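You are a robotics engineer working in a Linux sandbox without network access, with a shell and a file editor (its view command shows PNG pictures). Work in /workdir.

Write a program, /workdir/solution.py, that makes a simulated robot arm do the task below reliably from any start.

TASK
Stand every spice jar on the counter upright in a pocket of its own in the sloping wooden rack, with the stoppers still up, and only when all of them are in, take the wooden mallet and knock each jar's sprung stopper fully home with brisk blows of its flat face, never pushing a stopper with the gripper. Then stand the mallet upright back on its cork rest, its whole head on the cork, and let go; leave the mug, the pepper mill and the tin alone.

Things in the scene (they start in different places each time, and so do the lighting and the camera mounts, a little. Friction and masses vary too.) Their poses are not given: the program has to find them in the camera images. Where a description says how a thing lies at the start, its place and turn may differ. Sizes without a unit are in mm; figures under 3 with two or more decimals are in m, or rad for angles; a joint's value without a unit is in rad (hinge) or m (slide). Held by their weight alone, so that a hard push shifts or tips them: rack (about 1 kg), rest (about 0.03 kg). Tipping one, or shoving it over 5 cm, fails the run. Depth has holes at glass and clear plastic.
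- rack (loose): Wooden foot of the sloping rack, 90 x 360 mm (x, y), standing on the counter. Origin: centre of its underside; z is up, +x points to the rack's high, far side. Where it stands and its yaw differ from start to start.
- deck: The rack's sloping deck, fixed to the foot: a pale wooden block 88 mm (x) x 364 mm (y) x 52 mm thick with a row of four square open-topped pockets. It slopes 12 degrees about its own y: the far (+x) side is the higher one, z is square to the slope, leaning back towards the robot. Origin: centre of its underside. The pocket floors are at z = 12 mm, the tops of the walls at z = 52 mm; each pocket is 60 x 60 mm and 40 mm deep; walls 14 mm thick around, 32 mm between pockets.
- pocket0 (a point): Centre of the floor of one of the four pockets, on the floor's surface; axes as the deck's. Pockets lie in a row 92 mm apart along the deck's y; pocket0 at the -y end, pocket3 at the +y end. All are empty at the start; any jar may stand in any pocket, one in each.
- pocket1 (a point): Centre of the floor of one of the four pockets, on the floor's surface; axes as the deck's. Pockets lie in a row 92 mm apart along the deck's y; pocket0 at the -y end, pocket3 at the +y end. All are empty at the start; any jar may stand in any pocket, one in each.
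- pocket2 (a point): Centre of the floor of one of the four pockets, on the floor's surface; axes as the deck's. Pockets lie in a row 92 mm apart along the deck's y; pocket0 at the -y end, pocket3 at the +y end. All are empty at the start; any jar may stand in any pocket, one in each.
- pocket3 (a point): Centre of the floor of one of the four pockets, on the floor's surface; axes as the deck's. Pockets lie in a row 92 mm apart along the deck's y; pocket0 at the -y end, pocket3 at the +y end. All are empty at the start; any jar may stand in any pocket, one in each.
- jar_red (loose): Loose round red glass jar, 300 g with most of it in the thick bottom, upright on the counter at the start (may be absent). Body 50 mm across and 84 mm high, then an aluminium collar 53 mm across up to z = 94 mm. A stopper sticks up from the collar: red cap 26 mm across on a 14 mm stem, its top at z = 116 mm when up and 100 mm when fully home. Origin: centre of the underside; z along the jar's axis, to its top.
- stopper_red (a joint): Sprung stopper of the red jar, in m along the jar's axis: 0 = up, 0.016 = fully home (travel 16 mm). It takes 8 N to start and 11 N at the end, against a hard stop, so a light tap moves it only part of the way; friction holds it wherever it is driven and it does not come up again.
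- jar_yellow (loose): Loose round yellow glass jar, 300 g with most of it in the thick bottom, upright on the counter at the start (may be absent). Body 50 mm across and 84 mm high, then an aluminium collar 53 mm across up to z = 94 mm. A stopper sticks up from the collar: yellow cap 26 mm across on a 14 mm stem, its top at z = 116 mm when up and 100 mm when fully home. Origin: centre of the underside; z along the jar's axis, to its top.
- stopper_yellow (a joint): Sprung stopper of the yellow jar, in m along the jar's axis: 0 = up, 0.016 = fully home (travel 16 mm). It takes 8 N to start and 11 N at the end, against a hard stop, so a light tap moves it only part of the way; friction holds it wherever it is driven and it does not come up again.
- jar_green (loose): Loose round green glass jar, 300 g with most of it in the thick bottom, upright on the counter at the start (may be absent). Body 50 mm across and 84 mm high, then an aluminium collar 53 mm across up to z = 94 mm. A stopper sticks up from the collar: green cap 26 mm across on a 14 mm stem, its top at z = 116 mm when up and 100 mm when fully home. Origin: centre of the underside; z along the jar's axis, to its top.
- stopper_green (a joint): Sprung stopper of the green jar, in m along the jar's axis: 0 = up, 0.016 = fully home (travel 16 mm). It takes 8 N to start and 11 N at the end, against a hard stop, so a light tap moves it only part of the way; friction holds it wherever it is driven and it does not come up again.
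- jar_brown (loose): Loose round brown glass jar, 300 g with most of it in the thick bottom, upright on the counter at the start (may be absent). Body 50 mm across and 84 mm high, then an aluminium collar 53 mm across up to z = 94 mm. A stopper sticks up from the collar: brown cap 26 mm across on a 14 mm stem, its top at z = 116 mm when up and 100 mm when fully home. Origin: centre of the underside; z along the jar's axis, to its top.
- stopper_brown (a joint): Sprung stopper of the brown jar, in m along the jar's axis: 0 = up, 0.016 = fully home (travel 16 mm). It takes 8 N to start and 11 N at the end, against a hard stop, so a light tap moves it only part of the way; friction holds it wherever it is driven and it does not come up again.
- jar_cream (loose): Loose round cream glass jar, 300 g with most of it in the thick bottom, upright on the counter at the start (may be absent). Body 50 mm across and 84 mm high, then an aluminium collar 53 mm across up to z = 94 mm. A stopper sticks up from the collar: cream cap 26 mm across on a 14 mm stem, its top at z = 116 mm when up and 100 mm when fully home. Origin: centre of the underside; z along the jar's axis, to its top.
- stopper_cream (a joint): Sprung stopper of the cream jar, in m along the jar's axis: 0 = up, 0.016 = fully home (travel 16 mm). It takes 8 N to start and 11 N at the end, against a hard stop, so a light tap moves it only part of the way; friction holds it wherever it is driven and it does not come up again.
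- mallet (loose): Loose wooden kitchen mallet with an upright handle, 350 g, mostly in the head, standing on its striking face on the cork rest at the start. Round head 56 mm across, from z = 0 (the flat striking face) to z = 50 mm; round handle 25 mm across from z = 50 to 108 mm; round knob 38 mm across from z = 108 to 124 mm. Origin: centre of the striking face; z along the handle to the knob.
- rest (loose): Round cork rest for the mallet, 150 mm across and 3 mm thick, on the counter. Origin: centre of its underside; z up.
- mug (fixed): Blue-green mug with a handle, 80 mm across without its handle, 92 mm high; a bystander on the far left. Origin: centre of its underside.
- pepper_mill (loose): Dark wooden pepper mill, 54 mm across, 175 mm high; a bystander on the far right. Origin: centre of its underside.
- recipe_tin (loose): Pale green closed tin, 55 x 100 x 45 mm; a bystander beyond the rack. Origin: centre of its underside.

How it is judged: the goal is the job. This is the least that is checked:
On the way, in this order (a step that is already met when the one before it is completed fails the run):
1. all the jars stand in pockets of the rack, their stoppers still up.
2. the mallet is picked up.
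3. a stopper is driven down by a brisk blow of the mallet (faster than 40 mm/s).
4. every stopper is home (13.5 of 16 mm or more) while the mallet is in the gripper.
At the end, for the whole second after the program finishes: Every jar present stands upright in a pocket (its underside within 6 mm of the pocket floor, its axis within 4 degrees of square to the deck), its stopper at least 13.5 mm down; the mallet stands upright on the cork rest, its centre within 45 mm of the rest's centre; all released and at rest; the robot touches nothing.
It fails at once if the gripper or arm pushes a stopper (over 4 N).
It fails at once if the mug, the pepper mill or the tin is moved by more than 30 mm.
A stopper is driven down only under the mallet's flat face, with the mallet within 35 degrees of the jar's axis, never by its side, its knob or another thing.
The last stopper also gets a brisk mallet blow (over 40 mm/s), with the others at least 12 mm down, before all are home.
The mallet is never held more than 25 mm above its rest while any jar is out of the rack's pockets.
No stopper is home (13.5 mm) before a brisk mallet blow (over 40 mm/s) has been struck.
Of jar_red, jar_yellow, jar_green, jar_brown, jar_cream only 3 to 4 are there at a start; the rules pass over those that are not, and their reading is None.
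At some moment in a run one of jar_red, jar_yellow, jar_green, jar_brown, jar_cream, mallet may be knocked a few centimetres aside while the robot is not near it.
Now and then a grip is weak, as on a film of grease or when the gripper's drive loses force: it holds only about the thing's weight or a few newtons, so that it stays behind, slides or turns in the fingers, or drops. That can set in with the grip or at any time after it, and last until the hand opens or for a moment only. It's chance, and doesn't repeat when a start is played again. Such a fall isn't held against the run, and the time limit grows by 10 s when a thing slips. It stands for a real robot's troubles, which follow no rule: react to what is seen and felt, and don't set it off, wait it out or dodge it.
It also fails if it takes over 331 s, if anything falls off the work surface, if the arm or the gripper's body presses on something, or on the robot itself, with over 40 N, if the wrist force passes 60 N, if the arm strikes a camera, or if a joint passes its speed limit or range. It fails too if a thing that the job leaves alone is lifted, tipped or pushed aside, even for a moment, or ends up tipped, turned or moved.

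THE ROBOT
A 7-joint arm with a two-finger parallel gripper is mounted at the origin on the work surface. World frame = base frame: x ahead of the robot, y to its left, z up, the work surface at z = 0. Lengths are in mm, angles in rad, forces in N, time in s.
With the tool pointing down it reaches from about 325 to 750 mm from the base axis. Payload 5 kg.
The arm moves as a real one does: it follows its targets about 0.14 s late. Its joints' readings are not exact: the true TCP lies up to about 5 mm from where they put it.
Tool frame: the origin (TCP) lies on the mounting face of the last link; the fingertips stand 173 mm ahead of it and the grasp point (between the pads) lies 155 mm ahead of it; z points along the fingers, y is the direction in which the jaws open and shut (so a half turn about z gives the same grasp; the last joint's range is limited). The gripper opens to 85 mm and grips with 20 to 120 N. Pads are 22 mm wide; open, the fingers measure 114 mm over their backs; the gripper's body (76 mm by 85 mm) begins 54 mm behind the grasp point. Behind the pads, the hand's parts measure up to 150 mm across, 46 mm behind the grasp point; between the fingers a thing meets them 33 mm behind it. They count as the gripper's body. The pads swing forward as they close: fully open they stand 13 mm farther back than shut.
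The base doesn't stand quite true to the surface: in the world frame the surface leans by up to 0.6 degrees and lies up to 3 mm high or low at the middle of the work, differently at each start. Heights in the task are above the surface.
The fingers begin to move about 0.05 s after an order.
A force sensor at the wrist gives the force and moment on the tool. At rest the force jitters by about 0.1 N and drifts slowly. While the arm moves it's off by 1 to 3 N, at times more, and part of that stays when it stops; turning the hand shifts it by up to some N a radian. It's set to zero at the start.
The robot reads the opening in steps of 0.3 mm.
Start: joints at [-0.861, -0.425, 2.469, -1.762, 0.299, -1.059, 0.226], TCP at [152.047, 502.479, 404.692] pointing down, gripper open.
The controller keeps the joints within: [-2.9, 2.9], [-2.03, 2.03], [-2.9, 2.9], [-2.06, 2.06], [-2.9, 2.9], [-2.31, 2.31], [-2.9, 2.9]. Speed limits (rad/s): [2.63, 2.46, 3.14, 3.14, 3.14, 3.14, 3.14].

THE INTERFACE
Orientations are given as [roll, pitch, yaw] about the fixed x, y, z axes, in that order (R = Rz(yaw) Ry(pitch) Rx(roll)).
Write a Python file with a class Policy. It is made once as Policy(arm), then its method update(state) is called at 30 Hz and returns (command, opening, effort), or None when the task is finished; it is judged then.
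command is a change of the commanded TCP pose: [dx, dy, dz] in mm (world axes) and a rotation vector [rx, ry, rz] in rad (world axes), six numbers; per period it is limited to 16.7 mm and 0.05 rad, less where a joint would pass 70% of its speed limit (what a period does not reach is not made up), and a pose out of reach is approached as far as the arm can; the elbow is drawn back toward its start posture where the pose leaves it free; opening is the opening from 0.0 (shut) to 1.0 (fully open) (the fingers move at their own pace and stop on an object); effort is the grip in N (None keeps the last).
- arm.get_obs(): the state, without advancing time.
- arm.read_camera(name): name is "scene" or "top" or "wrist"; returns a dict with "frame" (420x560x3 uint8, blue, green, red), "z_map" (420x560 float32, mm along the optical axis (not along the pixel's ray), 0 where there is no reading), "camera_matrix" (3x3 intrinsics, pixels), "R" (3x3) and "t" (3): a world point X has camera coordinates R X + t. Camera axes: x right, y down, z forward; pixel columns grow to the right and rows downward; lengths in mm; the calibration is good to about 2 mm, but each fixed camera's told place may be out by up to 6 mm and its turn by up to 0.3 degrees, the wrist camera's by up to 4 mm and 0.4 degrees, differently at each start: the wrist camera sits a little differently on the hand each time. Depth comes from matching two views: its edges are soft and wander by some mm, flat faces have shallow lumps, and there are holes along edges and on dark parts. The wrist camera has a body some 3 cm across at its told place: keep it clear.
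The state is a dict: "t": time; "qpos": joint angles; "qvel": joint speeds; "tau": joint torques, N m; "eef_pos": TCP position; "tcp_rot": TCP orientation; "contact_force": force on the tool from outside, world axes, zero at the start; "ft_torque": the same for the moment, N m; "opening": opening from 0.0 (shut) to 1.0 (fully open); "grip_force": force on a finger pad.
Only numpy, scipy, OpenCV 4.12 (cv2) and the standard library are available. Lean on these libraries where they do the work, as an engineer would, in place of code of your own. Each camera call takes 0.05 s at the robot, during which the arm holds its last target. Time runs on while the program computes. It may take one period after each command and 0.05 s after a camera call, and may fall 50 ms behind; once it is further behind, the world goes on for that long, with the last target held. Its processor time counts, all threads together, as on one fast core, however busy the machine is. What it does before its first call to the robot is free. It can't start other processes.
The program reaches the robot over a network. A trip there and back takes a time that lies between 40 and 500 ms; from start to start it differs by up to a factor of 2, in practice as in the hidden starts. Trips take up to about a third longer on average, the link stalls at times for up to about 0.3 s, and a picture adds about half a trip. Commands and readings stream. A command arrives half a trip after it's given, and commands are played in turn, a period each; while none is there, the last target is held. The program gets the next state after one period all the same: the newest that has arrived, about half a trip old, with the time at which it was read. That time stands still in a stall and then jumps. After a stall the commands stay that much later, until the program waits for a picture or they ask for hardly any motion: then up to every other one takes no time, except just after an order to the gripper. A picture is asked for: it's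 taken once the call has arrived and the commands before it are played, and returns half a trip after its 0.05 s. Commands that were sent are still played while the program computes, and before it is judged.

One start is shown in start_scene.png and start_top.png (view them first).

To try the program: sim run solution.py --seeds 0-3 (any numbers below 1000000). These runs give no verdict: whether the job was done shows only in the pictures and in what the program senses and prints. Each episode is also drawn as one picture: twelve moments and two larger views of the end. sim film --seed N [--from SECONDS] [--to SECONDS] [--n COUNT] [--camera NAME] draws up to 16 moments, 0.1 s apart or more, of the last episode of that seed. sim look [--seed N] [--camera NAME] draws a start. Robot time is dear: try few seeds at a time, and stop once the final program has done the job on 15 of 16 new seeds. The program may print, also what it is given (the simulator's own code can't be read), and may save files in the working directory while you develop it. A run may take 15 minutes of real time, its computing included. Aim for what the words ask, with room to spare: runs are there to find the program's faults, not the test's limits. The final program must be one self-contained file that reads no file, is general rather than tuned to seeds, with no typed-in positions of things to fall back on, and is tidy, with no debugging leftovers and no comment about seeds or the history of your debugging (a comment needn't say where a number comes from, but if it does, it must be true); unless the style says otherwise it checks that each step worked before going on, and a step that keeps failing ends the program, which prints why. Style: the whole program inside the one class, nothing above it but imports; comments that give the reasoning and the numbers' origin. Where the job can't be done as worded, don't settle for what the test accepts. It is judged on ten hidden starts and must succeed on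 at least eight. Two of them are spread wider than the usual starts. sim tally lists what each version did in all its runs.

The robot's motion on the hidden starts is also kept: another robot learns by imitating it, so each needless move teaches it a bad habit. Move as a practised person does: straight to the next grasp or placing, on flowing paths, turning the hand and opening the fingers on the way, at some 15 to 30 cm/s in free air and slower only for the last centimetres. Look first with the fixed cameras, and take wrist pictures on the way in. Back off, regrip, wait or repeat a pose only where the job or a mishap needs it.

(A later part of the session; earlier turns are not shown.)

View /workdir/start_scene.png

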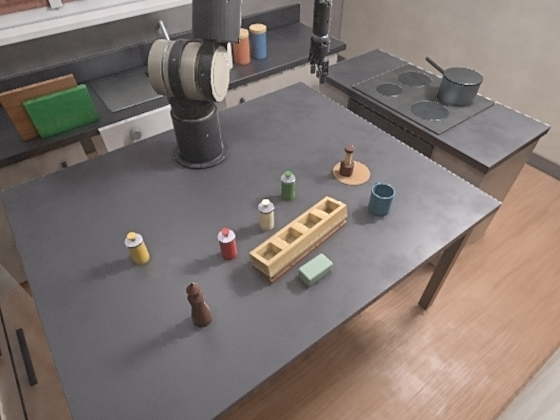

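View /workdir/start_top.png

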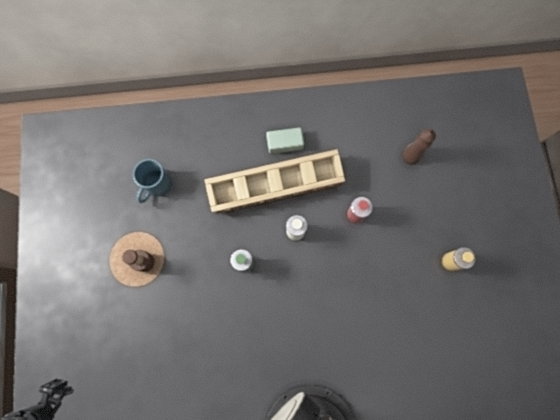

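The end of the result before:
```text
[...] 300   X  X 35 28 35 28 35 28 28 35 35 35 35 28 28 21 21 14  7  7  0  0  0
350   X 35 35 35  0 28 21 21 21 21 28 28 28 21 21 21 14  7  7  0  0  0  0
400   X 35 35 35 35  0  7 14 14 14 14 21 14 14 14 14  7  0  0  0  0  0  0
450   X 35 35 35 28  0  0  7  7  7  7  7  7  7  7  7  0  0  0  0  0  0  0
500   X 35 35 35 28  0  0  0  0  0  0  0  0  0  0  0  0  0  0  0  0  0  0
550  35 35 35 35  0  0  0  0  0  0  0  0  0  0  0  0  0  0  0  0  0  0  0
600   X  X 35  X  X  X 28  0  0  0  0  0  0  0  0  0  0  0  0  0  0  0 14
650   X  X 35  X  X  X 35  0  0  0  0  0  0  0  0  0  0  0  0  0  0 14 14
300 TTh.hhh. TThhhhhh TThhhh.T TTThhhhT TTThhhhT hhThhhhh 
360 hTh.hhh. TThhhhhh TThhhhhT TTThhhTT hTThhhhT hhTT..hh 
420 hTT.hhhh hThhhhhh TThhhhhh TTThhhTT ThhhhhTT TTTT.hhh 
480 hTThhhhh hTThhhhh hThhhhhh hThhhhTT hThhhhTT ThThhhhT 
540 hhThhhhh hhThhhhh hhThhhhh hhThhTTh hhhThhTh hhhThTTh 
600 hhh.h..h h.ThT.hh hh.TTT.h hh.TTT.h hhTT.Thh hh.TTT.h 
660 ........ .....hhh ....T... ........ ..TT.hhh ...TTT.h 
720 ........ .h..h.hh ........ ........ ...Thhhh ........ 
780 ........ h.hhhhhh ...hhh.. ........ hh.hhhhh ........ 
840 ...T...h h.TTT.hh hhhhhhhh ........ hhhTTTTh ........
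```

```bash
cd /workdir; PYTHONPATH=dev python3 - <<'E'
from ed import *
between("    # Near a limit the controller","\n    # Pace",'''    # Near a limit the controller swings the elbow about and the hand strays by millimetres,
    # so a margin is sought. That swing lets it take poses for which the plain solution would
    # have the first joint or the elbow a little past its limit; beyond that it stops short.
    JOINT_MARGIN = np.array([0.09, 0.15, 0.15, 0.1, 0.15, 0.15, 0.15])
    JOINT_EXCESS = np.array([0.07, 0.0, 0.0, 0.14, 0.0, 0.0, 0.0])
''')
rep('''        # By swinging the elbow, the controller still gets to a pose a little past a limit.
        possible = (now < 0.24) & (strain < 0.5) & (np.linalg.norm(error, axis=1) < 0.02)
''','''        possible = ((np.abs(joints) < self.JOINT_RANGE + self.JOINT_EXCESS).all(axis=1)
                    & (now < 0.25) & (strain < 0.45) & (np.linalg.norm(error, axis=1) < 0.02))
''')
save()
E
(cd dev; python3 cover.py | head -10); echo "{1:28}" > dev/plan.txt; sim run dev/drop.py --seeds 4; echo "{1:40,6:50}" > dev/plan.txt; sim run dev/drop.py --seeds 5
```

```text
standing lean
250   X  X  X 35 35 28 35 35 35 35 35 35 35 35 35 28 28 21 14  7  0  0  0
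300   X  X 35 28 35 28 28 28 28 35 35 35 35 28 28 21 21 14  7  7  0  0  0
350   X 35 35 35  0 21 14 21 21 21 28 28 28 21 21 21 14  7  7  0  0  0  0
400   X 35 35 28  0  0  7 14 14 14 14 21 14 14 14 14  7  0  0  0  0  0  0
450   X 35 35 28  0  0  0  7  7  7  7  7  7  7  7  7  0  0  0  0  0  0  0
500   X 35 35 28  0  0  0  0  0  0  0  0  0  0  0  0  0  0  0  0  0  0  0
550  35 35 35 35  0  0  0  0  0  0  0  0  0  0  0  0  0  0  0  0  0  0  0
600   X 35 35  X  X  X  0  0  0  0  0  0  0  0  0  0  0  0  0  0  0  0 14
650   X  X 35  X  X  X 35  0  0  0  0  0  0  0  0  0  0  0  0  0  0 14 14
seed 4: ran (19.51 s)
  peaks (forces smoothed over 0.04 s; joint_speed as a share of its limit): {'wrist_N': 19.22, 'joint_speed': 0.46}
  printed:
    /workdir/data/r219621_14413.pkl
    0.0 rack True [683.2 -65.7  69.4] [-6.5  2.8  1.6] -10.31
    2.5 locate jar True [369.2 261.5  -0.3] [-0.9 -3.5 -0.3] [ 0.8  0.4 57.3]
    5.3 *** DROP [450.6 214.1 217.8]
    The jar slipped from the fingers at 6.0 s; going for it again.
    6.6 rack True [687.1 -70.1  74.2] [ 3.9 -4.5  4.8] -9.4
    6.6 locate jar False [506.9 182.3   0. ] [0. 0. 0.] [ 0.   0.  57.3]
    8.3 rack False [687.1 -70.1  74.2] [0. 0. 0.] -9.4
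    8.3 locate jar True [364.9 196.5  24.5] [ 9.1 73.2 24.5] [-18.5 -54.2   1.5]
    8.3 plan (28.0, 50.0) 105 [-0.3 -0.2 -0.9] [-0.3 -0.9  0.3] 0
    10.7 locate jar True [363.2 197.   24.9] [-1.7  0.5  0.4] [-17.8 -54.4   1.3]
    14.3 held [-27.    0.   -7.3] [-26.8   0.1  -6.5] 0.1 
    15.6 plan (28.0, 50.0) 105 [ 0.  -0.3 -1. ] [ 0.7 -0.7  0.3] 0
    16.4 locate jar True [347.5 359.5  24.5] [ 1.3  1.3 -3.6] [ 38.4 -42.6   0.7]
    Giving up: there is no place within reach to put the jar down
seed 4 drawn, picture: /workdir/pics/film_14_4.png
1 run
seed 5: ran (68.8 s, 0.3 s of it while the program computed)
  peaks (forces smoothed over 0.04 s; joint_speed as a share of its limit): {'wrist_N': 44.29, 'joint_speed': 0.55}
  printed:
    /workdir/data/r219655_15216.pkl
    0.0 rack True [531.1  89.2  70.6] [-1.6 -3.4  2.4] -5.42
    2.7 locate jar True [439.6 240.7  -1.9] [-0.5 -2.4 -1.9] [-0.1 -0.5 57.3]
    5.7 *** DROP [520.1 228.7 184.2]
    5.7 held [11.3  0.  90.3] [ 9.1  0.2 90.5] 1.2 
    5.7 rack True [532.9  88.3  74.2] [ 1.8 -0.9  3.7] -5.21
    The jar slipped from the fingers at 6.3 s; going for it again.
    7.0 rack True [533.5  88.7  74.3] [0.6 0.4 0. ] -5.57
    7.0 locate jar True [521.1 223.3  63.3] [-3.2 -6.4 63.3] [40.9 -4.2 39.9]
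    7.0 plan (91.0, 53.0) 50 [ 0.1 -0.  -1. ] [ 1.  -0.1  0.1] 0
    8.0 locate jar True [520.3 223.1  63.5] [-0.8 -0.2  0.2] [41.3 -4.2 39.5]
    12.0 held [-70.3  -0.   57.8] [-70.5   0.2  59.1] 0.4 
    15.0 locate jar True [382.9 282.   -1. ] [-2.1  2.  -2.1] [-0.2 -0.5 57.3]
    19.3 held [-0.4  0.  91. ] [-0.9  0.  91.9] 1.0 
    19.3 rack True [533.7  87.8  74.7] [ 0.2 -0.9  0.4] -5.15
    22.5 locate jar True [425.1 118.   -3. ] [ 0.4  0.  -3. ] [ 0.9 -0.9 57.3]
    25.5 held [20.1  0.  88.7] [19.1  0.4 89.9] 0.3 
    25.5 rack True [532.8  85.5  73.9] [-0.8 -2.3 -0.8] -5.23
    29.1 locate jar True [ 468.6 -161.9   -4.9] [-0.  -0.7 -4.9] [ 0.3 -0.4 57.3]
    The jar slipped from the fingers at 31.3 s; going for it again.
    32.1 locate jar True [ 465.7 -164.    -5. ] [-3.  -2.1 -0.1] [ 0.1 -0.4 57.3]
    35.4 *** DROP [504.5  41.2 187.1]
    The jar slipped from the fingers at 35.9 s; going for it again.
    37.0 rack True [531.2  83.5  73.9] [-1.6 -2.  -0. ] -5.32
    37.0 locate jar True [528.3  35.5  33.4] [23.2 -4.3 33.4] [-11.6   0.8  56.1]
    39.4 locate jar True [ 425.2 -263.1   -6. ] [-2.1 -0.6 -6. ] [ 0.4 -0.7 57.3]
    43.4 held [-1.2  0.  91. ] [-2.  -0.1 91.3] 0.3 
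    43.4 rack True [530.1  82.7  73.5] [-1.1 -0.8 -0.4] -5.67
    48.2 locate mallet True [486.5 364.3   1.8] [-3.5 -8.1 -0.7] [ 0.6 -0.3 57.3]
    51.4 racked 3 True 0.25 [1.2 1.6 1.1] 0.4 held [ -2.4   0.1 112.7] [  1.6   0.4 -57.3]
    53.9 racked 3 True 16.83 [2.7 4.4 1.8] 3.3 held [ -2.   -0.1 112.7] [  1.5   0.4 -57.3]
    53.9 racked 2 True 0.17 [1.2 1.5 1.2] 0.9 held [ -2.   -0.1 112.7] [  1.5   0.4 -57.3]
    56.8 racked 2 True 16.21 [3.2 4.2 1.3] 1.7 held [ -2.4  -0.1 112.6] [  1.7   0.5 -57.3]
    56.8 racked 1 True 0.58 [-3.4 -0.3  1.1] 0.4 held [ -2.4  -0.1 112.6] [  1.7   0.5 -57.3]
    59.8 racked 1 True 16.38 [-4.3  0.5  0.9] 3.1 held [ -2.5  -0.1 112.6] [  1.7   0.4 -57.3]
    59.8 racked 0 True 0.12 [1.  2.3 0.6] 0.3 held [ -2.5  -0.1 112.6] [  1.7   0.4 -57.3]
    62.8 racked 0 True 16.27 [0.5 1.5 0.4] 0.1 held [ -2.4  -0.  112.6] [  1.7   0.4 -57.3]
    67.4 locate mallet True [485.1 374.7   2.2] [0.2 1.1 0.2] [ 0.4 -0.2 57.3]
    Done: 4 jars racked, their stoppers home, the mallet on its rest.
seed 5 drawn, picture: /workdir/pics/film_15_5.png
1 run
```

```bash
cd /workdir/dev; python3 qs.py 14413 8 20 15; python3 blows.py 15216; python3 tr.py 15216 51.4 53; python3 - <<'E'
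from lib import *
L,P=load('../data/r219655_15216.pkl')
for l in L:
    if np.linalg.norm(l[1]['contact_force'])>30:print(l[1]['t'],l[0],l[1]['contact_force'])
E
```

View /workdir/pics/film_15_5.png

```text
8.62 approach/travel/follow [423. 175. 273.] [3. 0. 6.] z [-0. -0. -1.] x [ 0.98 -0.19  0.  ] [-1.29 -0.27  1.99 -1.96  0.27 -1.09  0.77] [ 0. -0.  0.] 74
9.12 approach/travel/follow [403. 174. 223.] [ 8.  2. 23.] z [-0.02 -0.09 -1.  ] x [ 0.84 -0.55  0.03] [-1.33 -0.37  2.03 -2.02  0.37 -1.01  0.87] [ 0. -1.  1.] 74
9.62 approach/travel/follow [389. 173. 185.] [ 7. -1. 17.] z [-0.09 -0.18 -0.98] x [ 0.46 -0.88  0.12] [-1.42 -0.65  2.08 -2.    0.57 -1.02  1.21] [1. 0. 0.] 74
10.12 approach/travel/follow [373. 171. 145.] [ 8. -2. 20.] z [-0.19 -0.22 -0.96] x [-0.02 -0.97  0.22] [-1.51 -0.88  2.1  -1.93  0.75 -1.12  1.58] [ 0.  0. -0.] 71
10.62 approach/travel/follow [356. 170. 101.] [ 7. -3. 15.] z [-0.25 -0.21 -0.94] x [-0.27 -0.92  0.28] [-1.59 -1.06  2.14 -1.89  0.9  -1.18  1.92] [ 0.  0. -0.] 71
11.28 rack_jar/pick/follow [355. 170.  56.] [ 1.  2. 37.] z [-0.25 -0.21 -0.94] x [-0.26 -0.93  0.28] [-1.6  -1.08  2.19 -1.9   0.94 -1.14  1.95] [0. 0. 1.] 71
11.78 rack_jar/pick/follow [355. 170.  26.] [ 0. -2.  7.] z [-0.25 -0.21 -0.94] x [-0.26 -0.93  0.28] [-1.64 -1.17  2.31 -1.9   1.02 -1.03  1.92] [ 1.  0. -1.] 71
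12.28 rack_jar/pick/wait [355. 170.  26.] [0. 0. 0.] z [-0.25 -0.21 -0.94] x [-0.26 -0.93  0.28] [-1.65 -1.16  2.33 -1.9   1.02 -1.01  1.93] [ 1.  0. -0.] 51
12.78 put_down/travel/follow [355. 170.  75.] [ -0.  -2. -38.] z [-0.25 -0.21 -0.94] x [-0.26 -0.93  0.28] [-1.64 -1.14  2.32 -1.9   1.   -1.02  1.94] [ 0. -0. -5.] 48
13.28 put_down/travel/follow [358. 231.  82.] [ -1. -31.   2.] z [-0.17 -0.28 -0.95] x [ 0.06 -0.96  0.27] [-1.56 -1.06  2.25 -1.86  0.89 -1.1   1.97] [ 0.  1. -3.] 48
13.78 put_down/travel/follow [362. 288.  73.] [ -3. -28.   4.] z [-0.02 -0.31 -0.95] x [ 0.51 -0.82  0.26] [-1.43 -1.03  2.35 -1.82  0.73 -1.    1.81] [-0.  0. -4.] 48
14.28 put_down/travel/follow [365. 337.  63.] [ -3. -14.   3.] z [ 0.05 -0.31 -0.95] x [ 0.68 -0.69  0.26] [-1.35 -1.    2.45 -1.79  0.58 -0.9   1.67] [-0.  1. -4.] 48
14.94 ounter/put_down/follow [365. 338.  38.] [-0.  1. 17.] z [ 0.05 -0.31 -0.95] x [ 0.68 -0.69  0.26] [-1.37 -1.    2.51 -1.75  0.53 -0.88  1.71] [-0.  1. -4.] 48
15.44 /put_down/release/wait [365. 338.  30.] [ 0. -0.  1.] z [ 0.05 -0.31 -0.95] x [ 0.68 -0.69  0.26] [-1.4  -1.03  2.57 -1.75  0.51 -0.83  1.75] [ 0.  1. -3.] 48
15.94 approach/travel/follow [365. 338.  57.] [  0.   0. -26.] z [ 0.05 -0.31 -0.95] x [ 0.68 -0.69  0.26] [-1.41 -1.01  2.59 -1.75  0.47 -0.83  1.78] [ 0.  1. -1.] 71
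16.60 rack_jar/pick/follow [365. 337. 103.] [-0.  2.  1.] z [ 0.05 -0.3  -0.95] x [ 0.68 -0.69  0.25] [-1.37 -0.86  2.53 -1.76  0.39 -0.95  1.81] [ 0. -0.  0.] 71
17.10 rack_jar/pick/follow [366. 339.  41.] [-0.  1. 37.] z [ 0.05 -0.3  -0.95] x [ 0.68 -0.69  0.25] [-1.4  -0.9   2.58 -1.76  0.39 -0.9   1.83] [0. 0. 0.] 71
17.60 k_jar/pick/settle/wait [366. 339.  25.] [0. 1. 4.] z [ 0.05 -0.3  -0.95] x [ 0.68 -0.69  0.25] [-1.44 -0.99  2.65 -1.75  0.41 -0.81  1.84] [0. 0. 0.] 71
18.10 rack_jar/pick/wait [366. 339.  25.] [0. 0. 0.] z [ 0.05 -0.3  -0.95] x [ 0.68 -0.69  0.25] [-1.44 -0.99  2.66 -1.75  0.4  -0.81  1.85] [-3. -1.  7.] 49
51.4 v [116. 101.  86.  73.  60.  50.  39.  30.  21.  11.   6.   3.  -0.] F [ 8.  8.  8.  9.  9.  9.  9. 10. 29. 41. 47. 49. 46. 42. 36. 33.] q4 -1.91
53.9 v [104.  38.  22.  19.  23.  29.  32.  32.  31.  27.  22.  16.  10.] F [ 9.  9. 10. 10. 10. 10. 10. 10. 10. 11. 12. 27. 38. 45. 48. 50.] q4 -2.05
56.8 v [106.  89.  74.  60.  49.  39.  31.  23.  17.  13.   8.   5.   2.] F [ 7.  8.  9. 10. 10. 10. 10. 11. 11. 11. 14. 19. 20. 21. 22. 23.] q4 -2.06
59.8 v [107.  94.  81.  69.  58.  48.  38.  29.  21.  14.   7.   3.   2.] F [ 8.  8.  9.  9. 10. 10. 10. 11. 11. 19. 26. 29. 31. 32. 33. 33.] q4 -2.06
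51.61 t/strike_all/blow/follow [501.6 284.6 303.7] [-0.1  0.2 -0.8] F [ 0.   0.1 -3.9] o 29 36.5 g 40 q4 -1.71
51.64 t/strike_all/blow/follow [501.6 283.8 303.7] [ 0.   0.8 -0.9] F [ 0.1  0.  -3.6] o 29 36.5 g 40 q4 -1.71
51.67 t/strike_all/blow/follow [501.5 282.5 303.7] [ 0.2  2.  -1. ] F [ 0.1  0.  -3.9] o 29 36.5 g 41 q4 -1.71
51.71 t/strike_all/blow/follow [501.3 280.4 303.7] [ 0.5  3.8 -1.1] F [ 0.  -0.2 -3.9] o 29 36.5 g 40 q4 -1.71
51.74 t/strike_all/blow/follow [501.2 277.5 303.6] [ 0.8  6.4 -1. ] F [ 0.2  0.1 -3.8] o 29 36.5 g 40 q4 -1.71
51.77 t/strike_all/blow/follow [500.9 273.8 303.4] [ 1.   9.5 -0.9] F [ 0.1  0.2 -4.1] o 29 36.5 g 40 q4 -1.71
51.81 t/strike_all/blow/follow [500.7 269.5 303. ] [ 1.2 13.1 -0.8] F [-0.2  0.2 -4.2] o 29 36.5 g 41 q4 -1.72
51.84 t/strike_all/blow/follow [500.5 264.7 302.4] [ 1.3 16.9 -0.5] F [-0.3  0.4 -4.4] o 29 36.5 g 41 q4 -1.72
51.88 t/strike_all/blow/follow [500.3 259.7 301.6] [ 1.4 20.6  0.1] F [ 0.1  0.6 -4.1] o 29 36.5 g 41 q4 -1.72
51.91 t/strike_all/blow/follow [500.2 254.5 300.5] [ 1.3 23.8  1. ] F [-0.2  0.7 -4.6] o 29 36.5 g 41 q4 -1.73
51.94 t/strike_all/blow/follow [500.1 249.4 299. ] [ 1.  26.3  2.2] F [-0.1  0.9 -3.9] o 29 36.5 g 41 q4 -1.74
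51.98 t/strike_all/blow/follow [500.1 244.5 297.1] [ 0.6 27.9  3.9] F [-0.3  0.7 -4. ] o 29 36.5 g 41 q4 -1.75
52.01 t/strike_all/blow/follow [500.3 239.8 294.7] [ 0.2 28.7  6.2] F [-0.3  0.2 -4. ] o 29 36.5 g 41 q4 -1.76
52.04 t/strike_all/blow/follow [500.6 235.4 291.8] [-0.3 28.6  8.9] F [ 0.1 -0.1 -3.2] o 29 36.5 g 41 q4 -1.77
52.08 t/strike_all/blow/follow [501.1 231.7 288.2] [-1.  27.8 12. ] F [-0.2 -0.6 -3. ] o 29 36.5 g 40 q4 -1.78
52.11 t/strike_all/blow/follow [501.8 228.7 283.9] [-1.8 26.2 15.5] F [-0.6 -0.3 -3.2] o 29 36.5 g 40 q4 -1.79
52.14 t/strike_all/blow/follow [502.6 226.8 279.2] [-2.9 23.7 19. ] F [-0.5 -0.5 -3.7] o 29 36.5 g 41 q4 -1.80
52.17 t/strike_all/blow/follow [503.6 225.9 274.2] [-4.  20.4 22.3] F [-0.4 -0.5 -3.7] o 29 36.5 g 41 q4 -1.82
52.21 t/strike_all/blow/follow [504.6 225.8 269.3] [-5.  16.6 24.9] F [-0.1 -0.9 -3.5] o 29 36.5 g 41 q4 -1.83
52.24 t/strike_all/blow/follow [505.6 225.7 264.8] [-5.8 13.1 26.7] F [-0.1 -1.5 -3.5] o 29 36.5 g 41 q4 -1.84
52.27 t/strike_all/blow/follow [506.5 225.7 260.7] [-6.3 10.1 27.6] F [-0.6 -1.  -3.9] o 29 36.5 g 41 q4 -1.85
52.31 t/strike_all/blow/follow [507.2 225.6 257.2] [-6.4  7.6 27.5] F [ 0.2 -1.  -4.4] o 29 36.5 g 41 q4 -1.86
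52.34 t/strike_all/blow/follow [507.8 225.6 254.3] [-6.3  5.9 26.3] F [ 0.7 -1.2 -4.1] o 29 36.5 g 41 q4 -1.87
52.38 t/strike_all/blow/follow [508.3 225.5 251.9] [-6.1  4.7 24.2] F [ 0.5 -0.7 -3.6] o 29 36.5 g 41 q4 -1.88
52.41 t/strike_all/blow/follow [508.7 225.5 249.9] [-5.7  3.9 21.7] F [ 0.   0.3 -3.8] o 29 36.5 g 41 q4 -1.88
52.44 t/strike_all/blow/follow [509.  225.5 248.3] [-5.1  3.1 18.8] F [ 0.2  0.5 -4.1] o 29 36.5 g 41 q4 -1.89
52.48 t/strike_all/blow/follow [509.3 225.5 247. ] [-4.5  2.2 16. ] F [-0.2 -0.3 -4.6] o 29 36.5 g 41 q4 -1.89
52.51 t/strike_all/blow/follow [509.6 225.4 245.9] [-3.8  1.3 13.3] F [-1.   0.   4.1] o 29 36.5 g 41 q4 -1.90
52.54 t/strike_all/blow/follow [509.7 225.4 245. ] [-2.9  0.5 11. ] F [-1.   1.5  4.4] o 29 36.5 g 41 q4 -1.90
52.58 t/strike_all/blow/follow [509.9 225.4 244.3] [-2.1  0.   8.9] F [-1.8  1.   4.1] o 29 36.5 g 41 q4 -1.90
52.61 t/strike_all/blow/follow [510.  225.4 243.8] [-1.5 -0.5  7.1] F [-2.7  0.8  4.6] o 29 36.5 g 41 q4 -1.90
52.64 t/strike_all/blow/follow [510.1 225.4 243.4] [-1.1 -0.9  5.5] F [-2.4  0.8  5. ] o 29 36.5 g 41 q4 -1.90
52.67 t/strike_all/blow/follow [510.1 225.4 243.2] [-0.7 -1.1  4.1] F [-1.8  1.3  5.3] o 29 36.5 g 41 q4 -1.90
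52.71 t/strike_all/blow/follow [510.1 225.4 243.1] [-0.5 -1.1  3. ] F [-2.2  1.4  5.6] o 29 36.5 g 41 q4 -1.90
52.74 t/strike_all/blow/follow [510.1 225.4 243. ] [-0.4 -1.   2. ] F [-2.8  1.1  6.1] o 29 36.5 g 41 q4 -1.90
52.77 ike_all/blow/follow/halt [510.  225.  243.7] [-0.1 -0.4  0.7] F [-7.2  0.2 24.8] o 29 36.5 g 43 q4 -1.91
52.81 ike_all/blow/follow/halt [509.9 224.6 244.4] [ 0.2  0.2 -0.3] F [-10.4  -0.7  35.8] o 29 36.5 g 44 q4 -1.91
52.84 let/strike_all/blow/wait [509.9 224.6 244.4] [ 0.4  0.3 -0.5] F [-12.   -1.4  41.4] o 29 36.5 g 44 q4 -1.91
52.88 let/strike_all/blow/wait [509.9 224.6 244.4] [ 0.5  0.3 -0.6] F [-12.7  -1.9  43.7] o 29 36.5 g 44 q4 -1.91
52.91 let/strike_all/blow/wait [509.9 224.6 244.4] [ 0.6  0.3 -0.5] F [-12.4  -2.1  41.2] o 29 36.5 g 44 q4 -1.91
52.94 ook_beside/travel/follow [509.9 224.6 244.5] [ 0.6  0.3 -0.6] F [-11.4  -1.8  37.2] o 29 36.5 g 44 q4 -1.91
52.98 ook_beside/travel/follow [509.8 224.6 244.8] [ 0.5  0.2 -0.9] F [-9.7 -1.4 30.8] o 29 36.5 g 43 q4 -1.91
52.8083 use_mallet/strike_all/blow/follow/halt [-10.41  -0.69  35.83]
52.8417 use_mallet/strike_all/blow/wait [-12.04  -1.44  41.44]
52.875 use_mallet/strike_all/blow/wait [-12.73  -1.89  43.69]
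52.9083 use_mallet/strike_all/blow/wait [-12.37  -2.06  41.23]
52.9417 use_mallet/strike_all/look_beside/travel/follow [-11.4   -1.77  37.2 ]
52.975 use_mallet/strike_all/look_beside/travel/follow [-9.71 -1.42 30.78]
55.4167 use_mallet/strike_all/look_beside/travel/follow [-6.55  0.07 32.91]
55.45 use_mallet/strike_all/look_beside/travel/follow [-8.04  0.84 39.84]
55.4833 use_mallet/strike_all/look_beside/travel/follow [-8.84  1.29 43.51]
55.5167 use_mallet/strike_all/look_beside/travel/follow [-9.43  1.15 45.33]
55.55 use_mallet/strike_all/look_beside/travel/follow [-9.39  0.57 42.71]
55.5833 use_mallet/strike_all/look_beside/travel/follow [-6.96  0.03 30.95]
61.3083 use_mallet/strike_all/look_beside/travel/follow [-10.6   -5.51  27.61]
```

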